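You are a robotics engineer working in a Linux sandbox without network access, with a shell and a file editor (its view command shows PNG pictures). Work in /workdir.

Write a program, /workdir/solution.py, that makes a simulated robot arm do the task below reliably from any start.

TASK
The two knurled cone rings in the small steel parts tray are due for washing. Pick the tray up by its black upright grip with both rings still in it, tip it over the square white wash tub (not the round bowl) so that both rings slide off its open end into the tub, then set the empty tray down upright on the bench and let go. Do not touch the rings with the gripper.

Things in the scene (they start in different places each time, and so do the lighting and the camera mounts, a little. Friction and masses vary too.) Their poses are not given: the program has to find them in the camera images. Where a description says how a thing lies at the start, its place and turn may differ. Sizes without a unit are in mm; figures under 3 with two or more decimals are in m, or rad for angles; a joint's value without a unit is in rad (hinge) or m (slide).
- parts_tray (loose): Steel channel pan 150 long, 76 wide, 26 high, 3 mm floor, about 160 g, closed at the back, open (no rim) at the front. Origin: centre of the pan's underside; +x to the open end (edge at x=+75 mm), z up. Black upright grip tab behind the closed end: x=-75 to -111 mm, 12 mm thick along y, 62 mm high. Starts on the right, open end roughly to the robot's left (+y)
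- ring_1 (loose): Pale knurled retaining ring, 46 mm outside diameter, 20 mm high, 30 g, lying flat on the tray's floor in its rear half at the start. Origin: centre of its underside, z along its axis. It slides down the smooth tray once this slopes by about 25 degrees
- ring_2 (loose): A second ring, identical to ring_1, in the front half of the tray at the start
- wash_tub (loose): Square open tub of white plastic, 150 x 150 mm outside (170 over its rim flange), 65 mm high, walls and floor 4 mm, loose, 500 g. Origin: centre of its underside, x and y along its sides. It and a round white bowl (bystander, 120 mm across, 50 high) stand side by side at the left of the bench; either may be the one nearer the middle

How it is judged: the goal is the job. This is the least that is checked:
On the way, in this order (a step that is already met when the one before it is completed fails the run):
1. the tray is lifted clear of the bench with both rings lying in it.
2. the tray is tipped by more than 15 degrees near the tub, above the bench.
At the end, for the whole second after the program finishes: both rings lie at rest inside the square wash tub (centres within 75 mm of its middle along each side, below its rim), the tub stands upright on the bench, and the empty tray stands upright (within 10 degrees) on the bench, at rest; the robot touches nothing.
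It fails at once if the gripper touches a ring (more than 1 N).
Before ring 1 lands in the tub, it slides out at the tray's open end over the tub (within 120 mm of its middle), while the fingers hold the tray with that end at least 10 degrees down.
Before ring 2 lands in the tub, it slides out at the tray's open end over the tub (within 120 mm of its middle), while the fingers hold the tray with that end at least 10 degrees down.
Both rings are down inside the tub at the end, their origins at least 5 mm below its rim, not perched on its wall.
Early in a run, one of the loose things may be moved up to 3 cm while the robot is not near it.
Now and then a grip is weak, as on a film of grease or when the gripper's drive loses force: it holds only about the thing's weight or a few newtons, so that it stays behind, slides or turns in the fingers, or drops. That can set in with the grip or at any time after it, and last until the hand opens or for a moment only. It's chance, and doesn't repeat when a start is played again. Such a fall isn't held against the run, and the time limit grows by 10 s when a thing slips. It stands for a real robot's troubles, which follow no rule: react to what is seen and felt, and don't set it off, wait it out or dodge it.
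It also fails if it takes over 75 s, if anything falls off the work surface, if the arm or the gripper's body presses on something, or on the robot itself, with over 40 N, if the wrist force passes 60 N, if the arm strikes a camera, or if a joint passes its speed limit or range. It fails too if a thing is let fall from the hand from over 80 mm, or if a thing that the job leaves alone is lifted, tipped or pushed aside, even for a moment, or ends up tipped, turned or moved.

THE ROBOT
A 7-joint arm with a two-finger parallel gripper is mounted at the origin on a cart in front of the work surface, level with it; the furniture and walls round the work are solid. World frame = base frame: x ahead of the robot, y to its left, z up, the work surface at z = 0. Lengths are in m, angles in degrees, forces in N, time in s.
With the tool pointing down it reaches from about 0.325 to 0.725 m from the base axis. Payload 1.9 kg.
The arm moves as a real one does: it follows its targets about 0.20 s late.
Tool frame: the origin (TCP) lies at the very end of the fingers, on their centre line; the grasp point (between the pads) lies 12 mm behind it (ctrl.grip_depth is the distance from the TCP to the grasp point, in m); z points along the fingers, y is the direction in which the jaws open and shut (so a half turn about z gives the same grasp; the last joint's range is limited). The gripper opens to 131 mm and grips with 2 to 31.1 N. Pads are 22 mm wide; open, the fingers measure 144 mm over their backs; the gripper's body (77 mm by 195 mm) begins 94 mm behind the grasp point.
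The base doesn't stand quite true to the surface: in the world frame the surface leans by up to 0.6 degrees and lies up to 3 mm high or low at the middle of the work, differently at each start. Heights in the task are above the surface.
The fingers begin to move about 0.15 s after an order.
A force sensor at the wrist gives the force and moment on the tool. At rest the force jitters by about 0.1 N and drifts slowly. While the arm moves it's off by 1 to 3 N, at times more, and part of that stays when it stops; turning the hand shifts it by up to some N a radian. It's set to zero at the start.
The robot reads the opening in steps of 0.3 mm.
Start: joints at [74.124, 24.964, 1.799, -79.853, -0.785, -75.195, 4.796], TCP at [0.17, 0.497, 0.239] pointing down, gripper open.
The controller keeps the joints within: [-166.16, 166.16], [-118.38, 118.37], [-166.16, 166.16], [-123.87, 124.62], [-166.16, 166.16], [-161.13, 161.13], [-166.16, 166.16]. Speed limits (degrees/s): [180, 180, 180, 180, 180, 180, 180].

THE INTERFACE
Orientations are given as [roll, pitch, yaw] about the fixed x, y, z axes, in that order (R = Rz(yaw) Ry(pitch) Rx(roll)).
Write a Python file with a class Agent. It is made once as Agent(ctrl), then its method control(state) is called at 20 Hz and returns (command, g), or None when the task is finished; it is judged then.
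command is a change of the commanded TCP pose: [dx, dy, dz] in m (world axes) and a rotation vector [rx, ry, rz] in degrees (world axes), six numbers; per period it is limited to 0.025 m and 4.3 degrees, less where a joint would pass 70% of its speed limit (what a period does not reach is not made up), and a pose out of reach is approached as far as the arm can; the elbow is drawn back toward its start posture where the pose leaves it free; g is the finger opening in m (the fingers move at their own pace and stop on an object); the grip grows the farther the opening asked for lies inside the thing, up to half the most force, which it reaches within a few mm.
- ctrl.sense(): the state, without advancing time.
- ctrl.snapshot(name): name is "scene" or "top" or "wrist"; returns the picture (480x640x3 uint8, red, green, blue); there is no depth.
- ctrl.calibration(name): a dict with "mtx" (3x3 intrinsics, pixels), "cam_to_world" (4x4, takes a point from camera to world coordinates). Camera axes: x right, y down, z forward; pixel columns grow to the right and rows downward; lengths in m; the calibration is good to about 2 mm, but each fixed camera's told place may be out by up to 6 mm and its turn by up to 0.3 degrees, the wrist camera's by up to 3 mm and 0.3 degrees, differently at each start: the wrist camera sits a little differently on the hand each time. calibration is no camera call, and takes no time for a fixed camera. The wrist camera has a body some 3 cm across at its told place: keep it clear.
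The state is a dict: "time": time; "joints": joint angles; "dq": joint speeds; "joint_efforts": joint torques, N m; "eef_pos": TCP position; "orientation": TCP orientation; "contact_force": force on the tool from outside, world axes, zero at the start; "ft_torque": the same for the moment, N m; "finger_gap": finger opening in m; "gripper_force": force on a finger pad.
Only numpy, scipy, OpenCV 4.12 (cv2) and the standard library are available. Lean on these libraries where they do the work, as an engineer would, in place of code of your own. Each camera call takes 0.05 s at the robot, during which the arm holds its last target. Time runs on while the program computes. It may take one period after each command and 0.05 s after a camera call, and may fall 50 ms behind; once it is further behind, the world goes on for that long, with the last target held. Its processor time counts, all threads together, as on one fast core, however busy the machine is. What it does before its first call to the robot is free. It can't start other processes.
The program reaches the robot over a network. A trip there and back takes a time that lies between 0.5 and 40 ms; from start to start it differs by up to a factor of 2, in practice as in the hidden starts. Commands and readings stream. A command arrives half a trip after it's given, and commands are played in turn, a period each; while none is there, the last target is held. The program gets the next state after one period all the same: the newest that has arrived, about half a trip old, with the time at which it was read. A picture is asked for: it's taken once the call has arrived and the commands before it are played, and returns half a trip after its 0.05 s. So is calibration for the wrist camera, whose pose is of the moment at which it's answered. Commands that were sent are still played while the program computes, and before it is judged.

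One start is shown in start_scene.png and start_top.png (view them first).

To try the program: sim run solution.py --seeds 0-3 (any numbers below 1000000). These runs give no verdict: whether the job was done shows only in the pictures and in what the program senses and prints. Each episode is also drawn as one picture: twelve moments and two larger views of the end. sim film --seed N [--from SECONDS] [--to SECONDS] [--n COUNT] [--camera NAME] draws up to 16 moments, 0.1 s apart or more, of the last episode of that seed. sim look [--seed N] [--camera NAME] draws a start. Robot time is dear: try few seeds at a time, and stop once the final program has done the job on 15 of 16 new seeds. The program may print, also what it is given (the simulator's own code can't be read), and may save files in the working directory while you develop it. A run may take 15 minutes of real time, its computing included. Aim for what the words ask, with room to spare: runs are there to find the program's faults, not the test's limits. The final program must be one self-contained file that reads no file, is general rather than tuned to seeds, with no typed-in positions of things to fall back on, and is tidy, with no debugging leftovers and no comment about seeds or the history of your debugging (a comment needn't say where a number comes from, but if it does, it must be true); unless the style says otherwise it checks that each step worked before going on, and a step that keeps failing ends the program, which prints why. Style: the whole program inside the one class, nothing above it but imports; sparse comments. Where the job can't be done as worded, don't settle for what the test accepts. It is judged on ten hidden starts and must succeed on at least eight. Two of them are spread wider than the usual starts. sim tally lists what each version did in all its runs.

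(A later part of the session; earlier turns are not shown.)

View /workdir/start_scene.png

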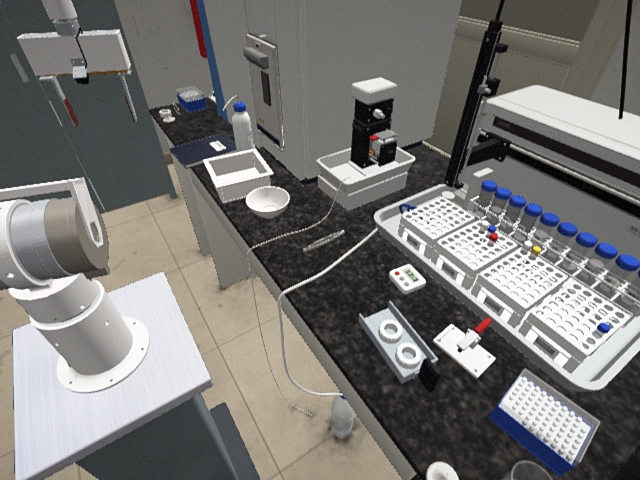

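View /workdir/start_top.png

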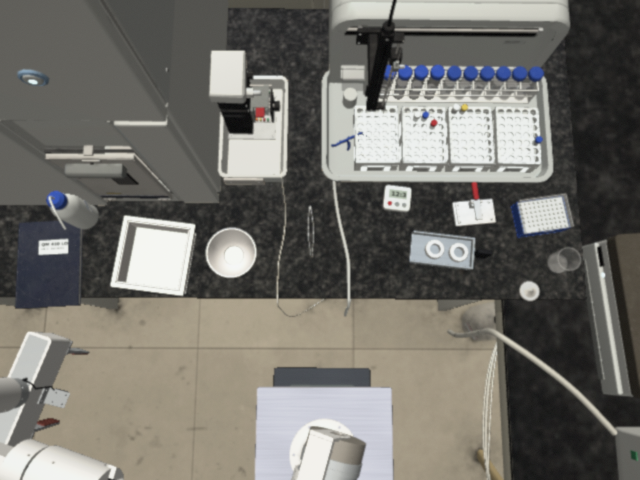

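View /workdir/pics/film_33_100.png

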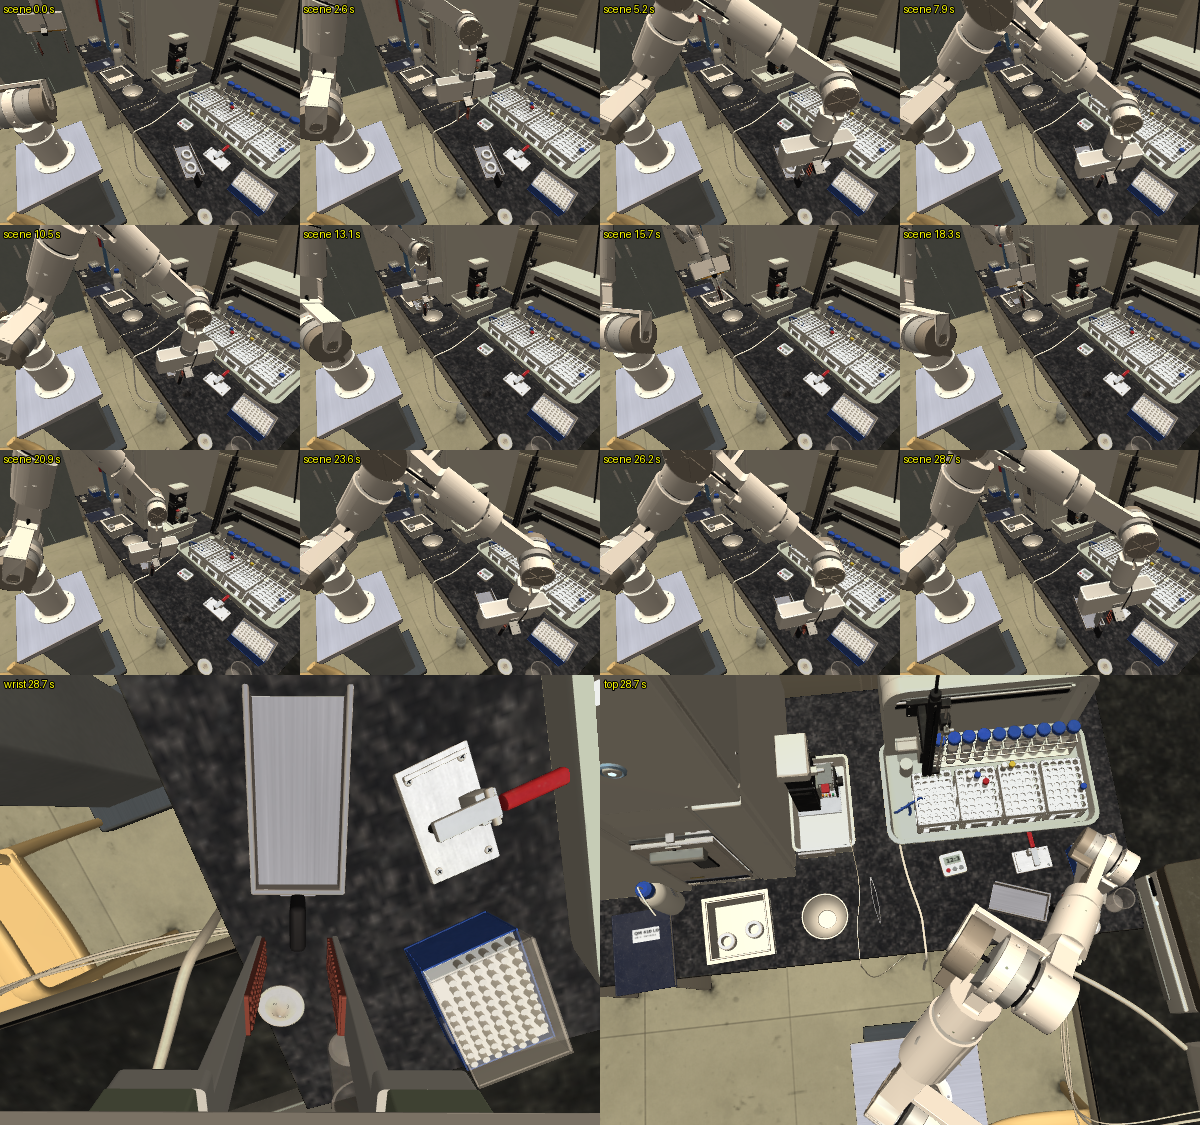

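```bash
cd /workdir; sim run solution.py --seeds 106-115 | grep -v -e drawn -e printed; python3 - <<'E'
import cv2,glob,numpy as np
ims=[]
for s in range(100,116):
    im=cv2.imread(sorted(glob.glob(f'pics/film_*_{s}.png'))[-1])
    top=im[675:,600:][150:330,20:500]; w=cv2.resize(im[675:,:600],(240,180),interpolation=cv2.INTER_AREA)
    t=np.hstack([top,w]).copy(); cv2.putText(t,str(s),(5,20),0,.7,(0,0,255),2); ims.append(t)
cv2.imwrite('d/a.png',np.vstack([np.hstack(ims[i:i+2]) for i in range(0,16,2)]))
E
```

View /workdir/d/a.png

```text
seed 106: ran (26.49 s, 0.12 s of it while the program computed)
  peaks (forces smoothed over 0.04 s; joint_speed as a share of its limit): {'wrist_N': 8.83, 'joint_speed': 0.34}
    Done: the tray is empty and stands on the bench.
seed 107: ran (24.36 s, 0.12 s of it while the program computed)
  peaks (forces smoothed over 0.04 s; joint_speed as a share of its limit): {'wrist_N': 2.94, 'joint_speed': 0.34}
    Done: the tray is empty and stands on the bench.
seed 108: ran (27.87 s, 0.12 s of it while the program computed)
  peaks (forces smoothed over 0.04 s; joint_speed as a share of its limit): {'wrist_N': 2.2, 'joint_speed': 0.34}
    Done: the tray is empty and stands on the bench.
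seed 109: ran (25.81 s, 0.13 s of it while the program computed)
  peaks (forces smoothed over 0.04 s; joint_speed as a share of its limit): {'wrist_N': 2.61, 'joint_speed': 0.34}
    Done: the tray is empty and stands on the bench.
seed 110: ran (25.48 s, 0.12 s of it while the program computed)
  peaks (forces smoothed over 0.04 s; joint_speed as a share of its limit): {'wrist_N': 6.02, 'joint_speed': 0.36}
    Done: the tray is empty and stands on the bench.
seed 111: ran (25.58 s, 0.12 s of it while the program computed)
  peaks (forces smoothed over 0.04 s; joint_speed as a share of its limit): {'wrist_N': 2.82, 'joint_speed': 0.34}
    Done: the tray is empty and stands on the bench.
seed 112: ran (27.41 s, 0.12 s of it while the program computed)
  peaks (forces smoothed over 0.04 s; joint_speed as a share of its limit): {'wrist_N': 5.84, 'joint_speed': 0.34}
    Done: the tray is empty and stands on the bench.
seed 113: ran (26.98 s, 0.12 s of it while the program computed)
  peaks (forces smoothed over 0.04 s; joint_speed as a share of its limit): {'wrist_N': 2.87, 'joint_speed': 0.36}
    Done: the tray is empty and stands on the bench.
seed 114: ran (26.51 s, 0.12 s of it while the program computed)
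  peaks (forces smoothed over 0.04 s; joint_speed as a share of its limit): {'wrist_N': 2.54, 'joint_speed': 0.34}
    Done: the tray is empty and stands on the bench.
seed 115: ran (29.12 s, 0.12 s of it while the program computed)
  peaks (forces smoothed over 0.04 s; joint_speed as a share of its limit): {'wrist_N': 2.32, 'joint_speed': 0.34}
    Done: the tray is empty and stands on the bench.
10 run
```

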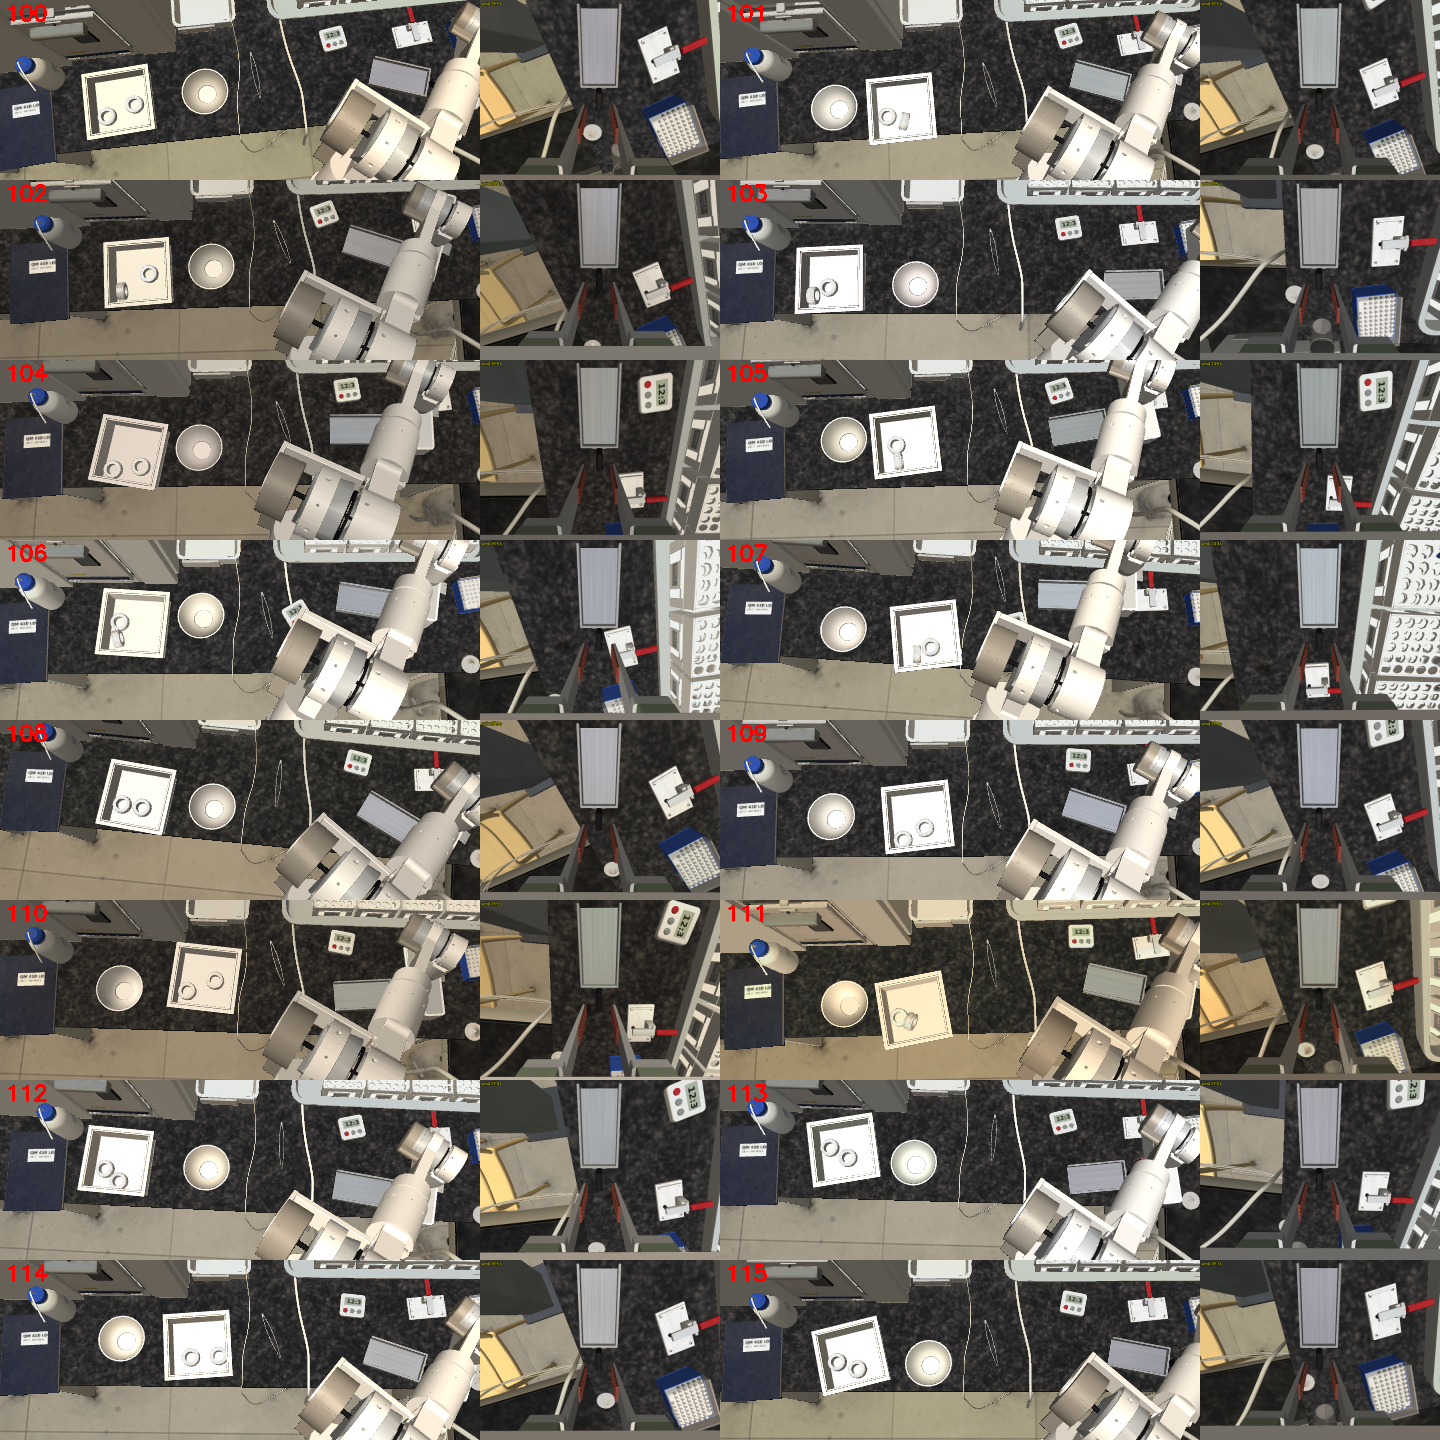

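```bash
cd /workdir; sim film --seed 101 --from 24 --to 26.5 --n 4 --camera top; sim film --seed 107 --from 22 --to 24.3 --n 4 --camera top; sim film --seed 106 --from 5 --to 25 --n 16 --camera wrist; sim tally; ls -t pics | head -3
```

```text
picture: /workdir/pics/part_1_101.png
picture: /workdir/pics/part_2_107.png
picture: /workdir/pics/part_3_106.png
version 1, grab.py: 2 runs, on seeds 0-1; peak wrist force 0 N, highest fall 0 mm, largest shift of a thing to be left alone 0 mm
version 2, grab.py: 10 runs, on seeds 2-11; peak wrist force 0 N, highest fall 0 mm, largest shift of a thing to be left alone 0 mm
version 3, ex1.py: 1 runs, on seeds 2; peak wrist force 0 N, highest fall 0 mm, largest shift of a thing to be left alone 0 mm
version 4, dev.py: 2 runs, on seeds 0-1; peak wrist force 3 N, highest fall 25 mm, largest shift of a thing to be left alone 0 mm
version 5, ex2.py: 1 runs, on seeds 2; peak wrist force 2 N, highest fall 8 mm, largest shift of a thing to be left alone 0 mm
version 6, dev.py: 10 runs, on seeds 0-9; peak wrist force 25 N, highest fall 33 mm, largest shift of a thing to be left alone 11 mm
version 7, ex3.py: 1 runs, on seeds 6; peak wrist force 1 N, highest fall 0 mm, largest shift of a thing to be left alone 0 mm
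version 8, solution.py as it stands: 16 runs, on seeds 100-115; peak wrist force 9 N, highest fall 31 mm, largest shift of a thing to be left alone 0 mm
part_3_106.png
part_2_107.png
part_1_101.png
```

```bash
cd /workdir; python3 -c "
import cv2,numpy as np
a=[cv2.imread('pics/'+f) for f in ('part_1_101.png','part_2_107.png')]
print([x.shape for x in a]); cv2.imwrite('d/a.png',cv2.resize(np.vstack(a),None,fx=1.6,fy=1.6,interpolation=cv2.INTER_CUBIC))"
```

View /workdir/d/a.png

View /workdir/pics/part_3_106.png

```text
[(900, 1200, 3), (900, 1200, 3)]
```

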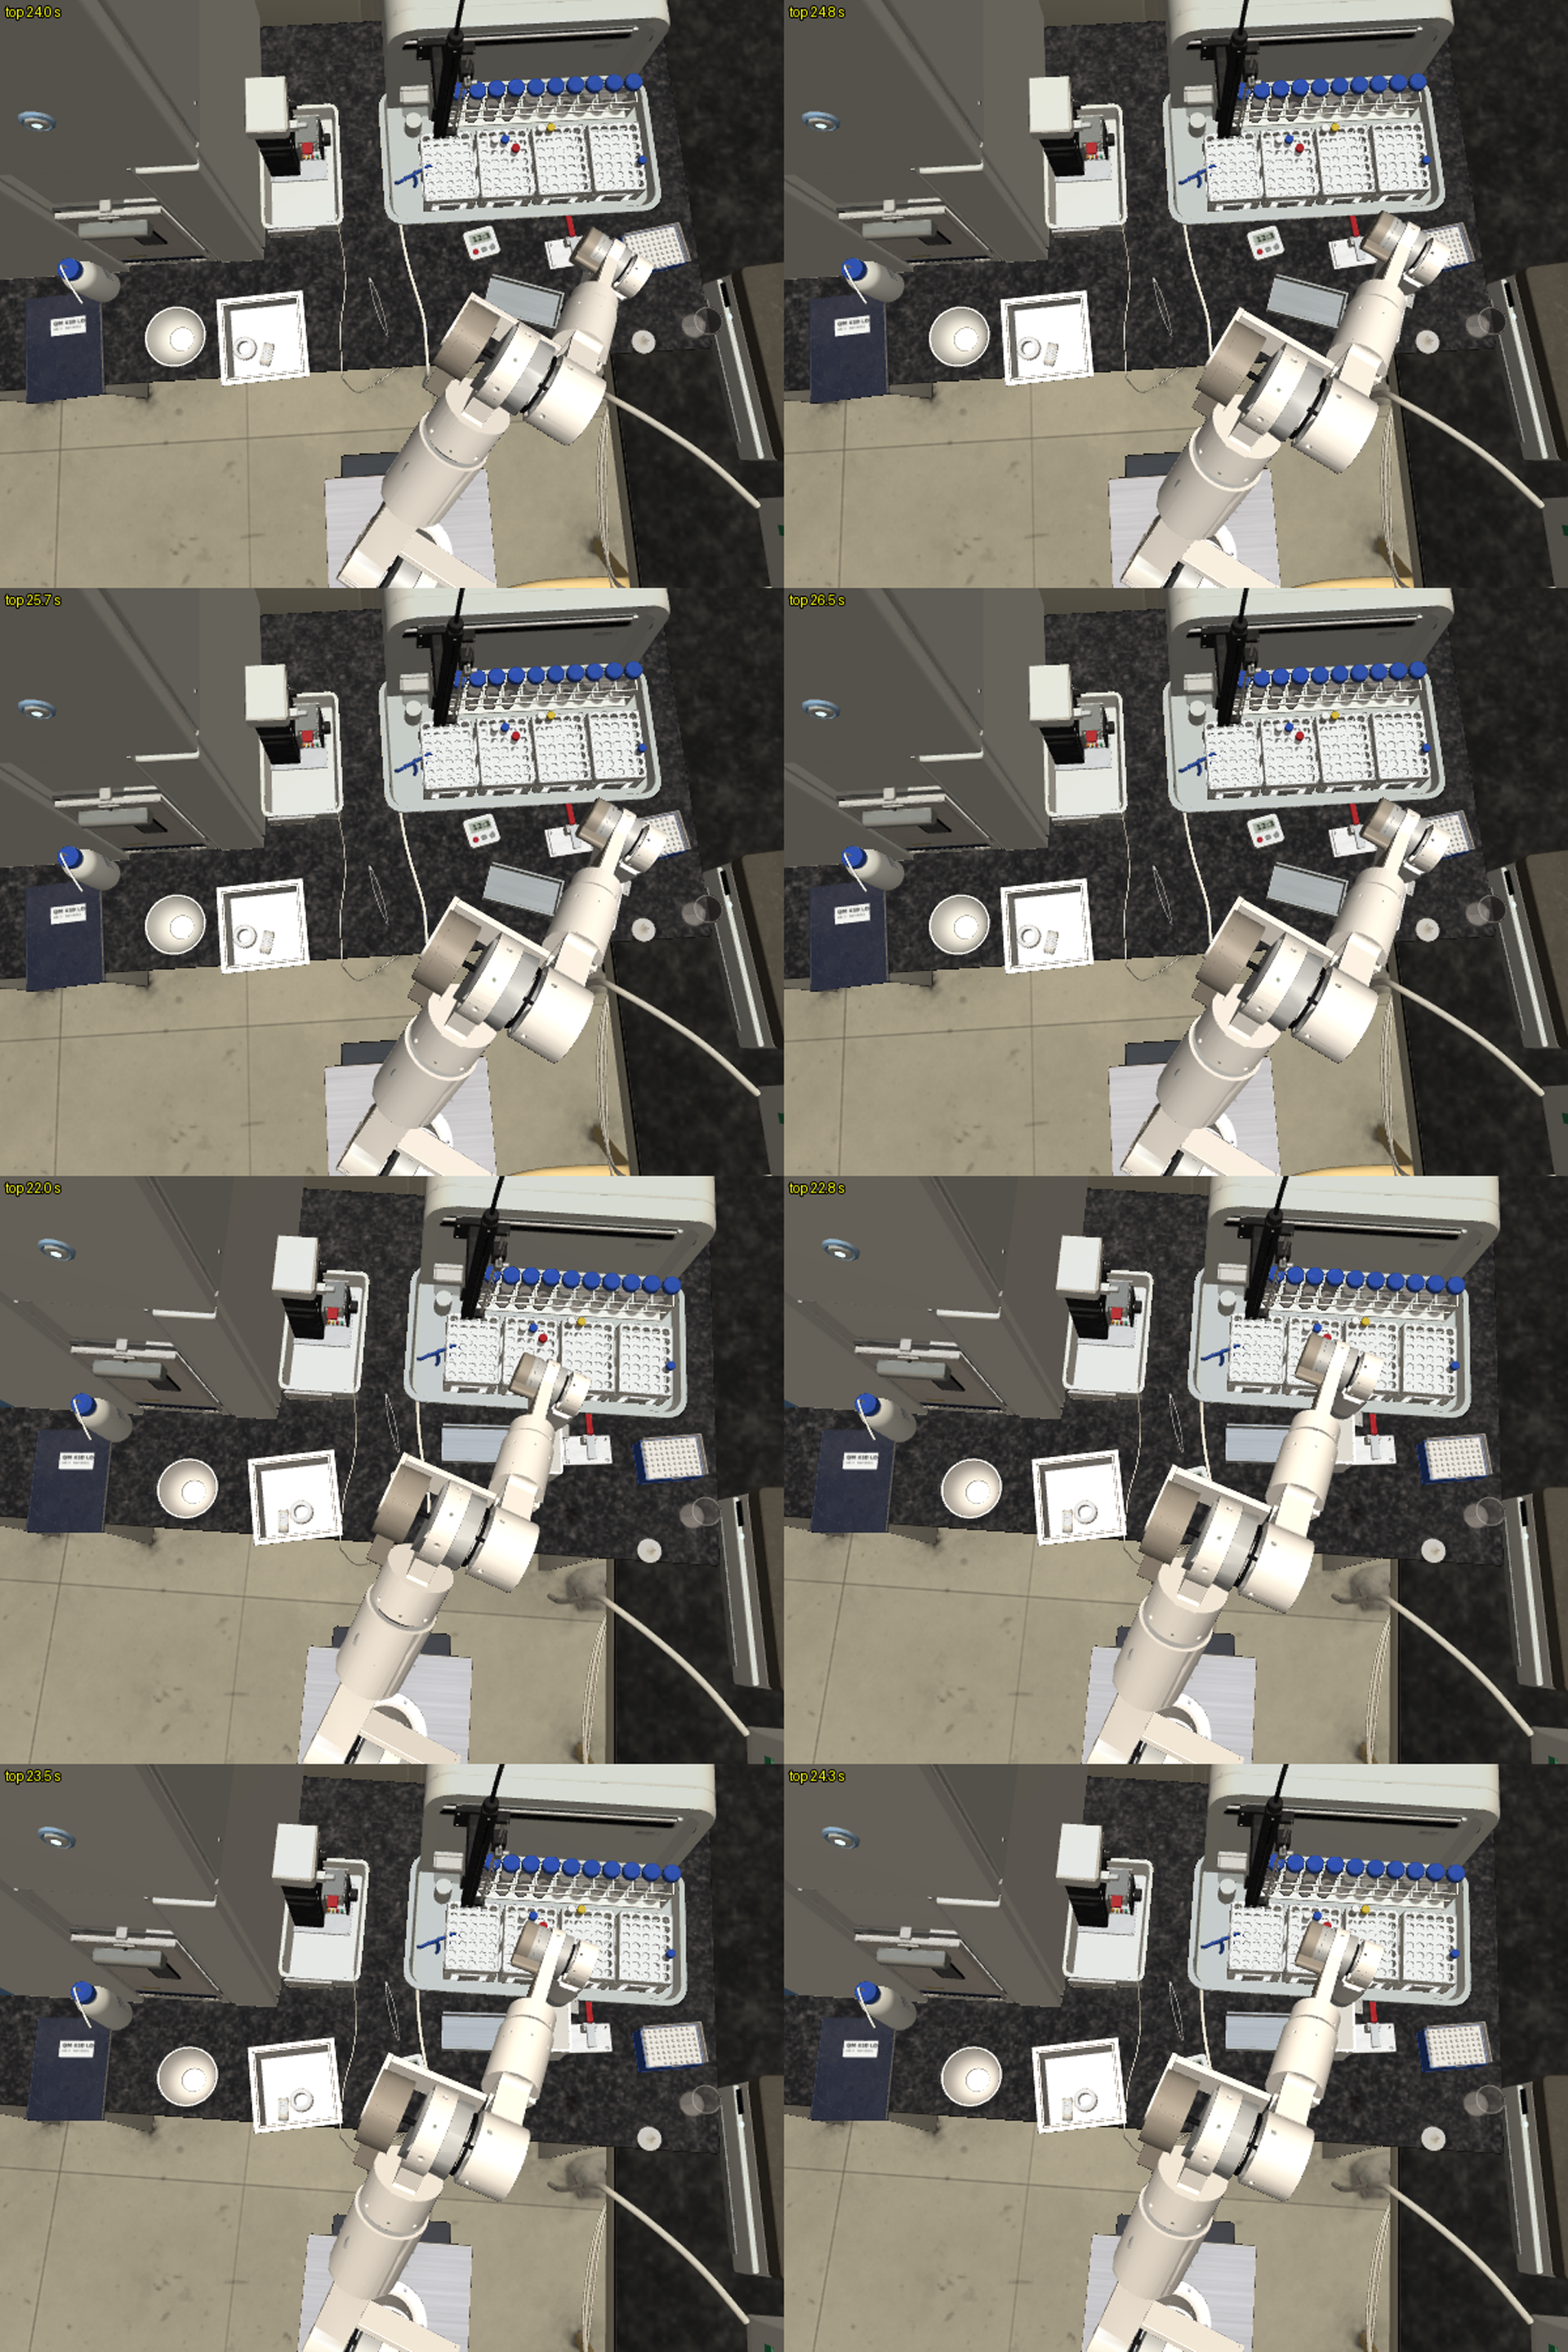

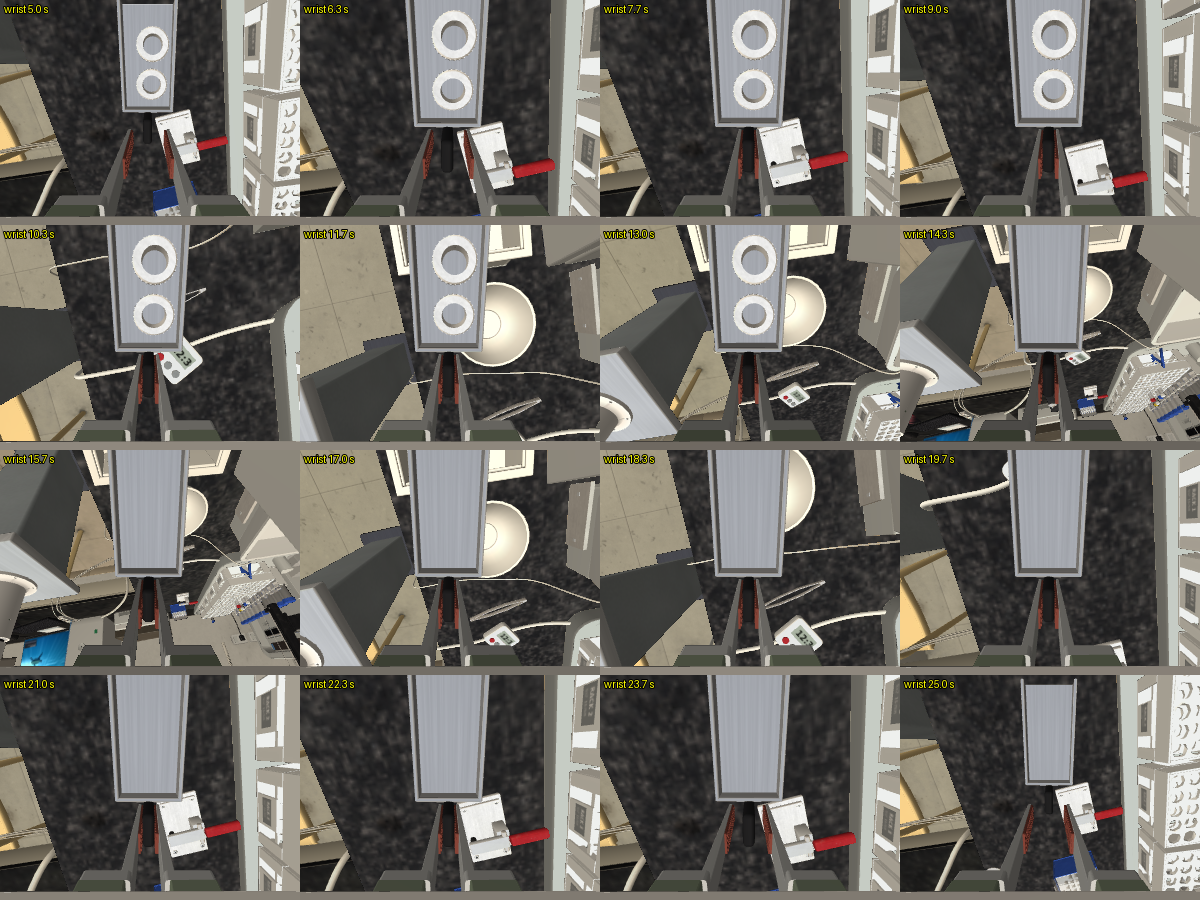

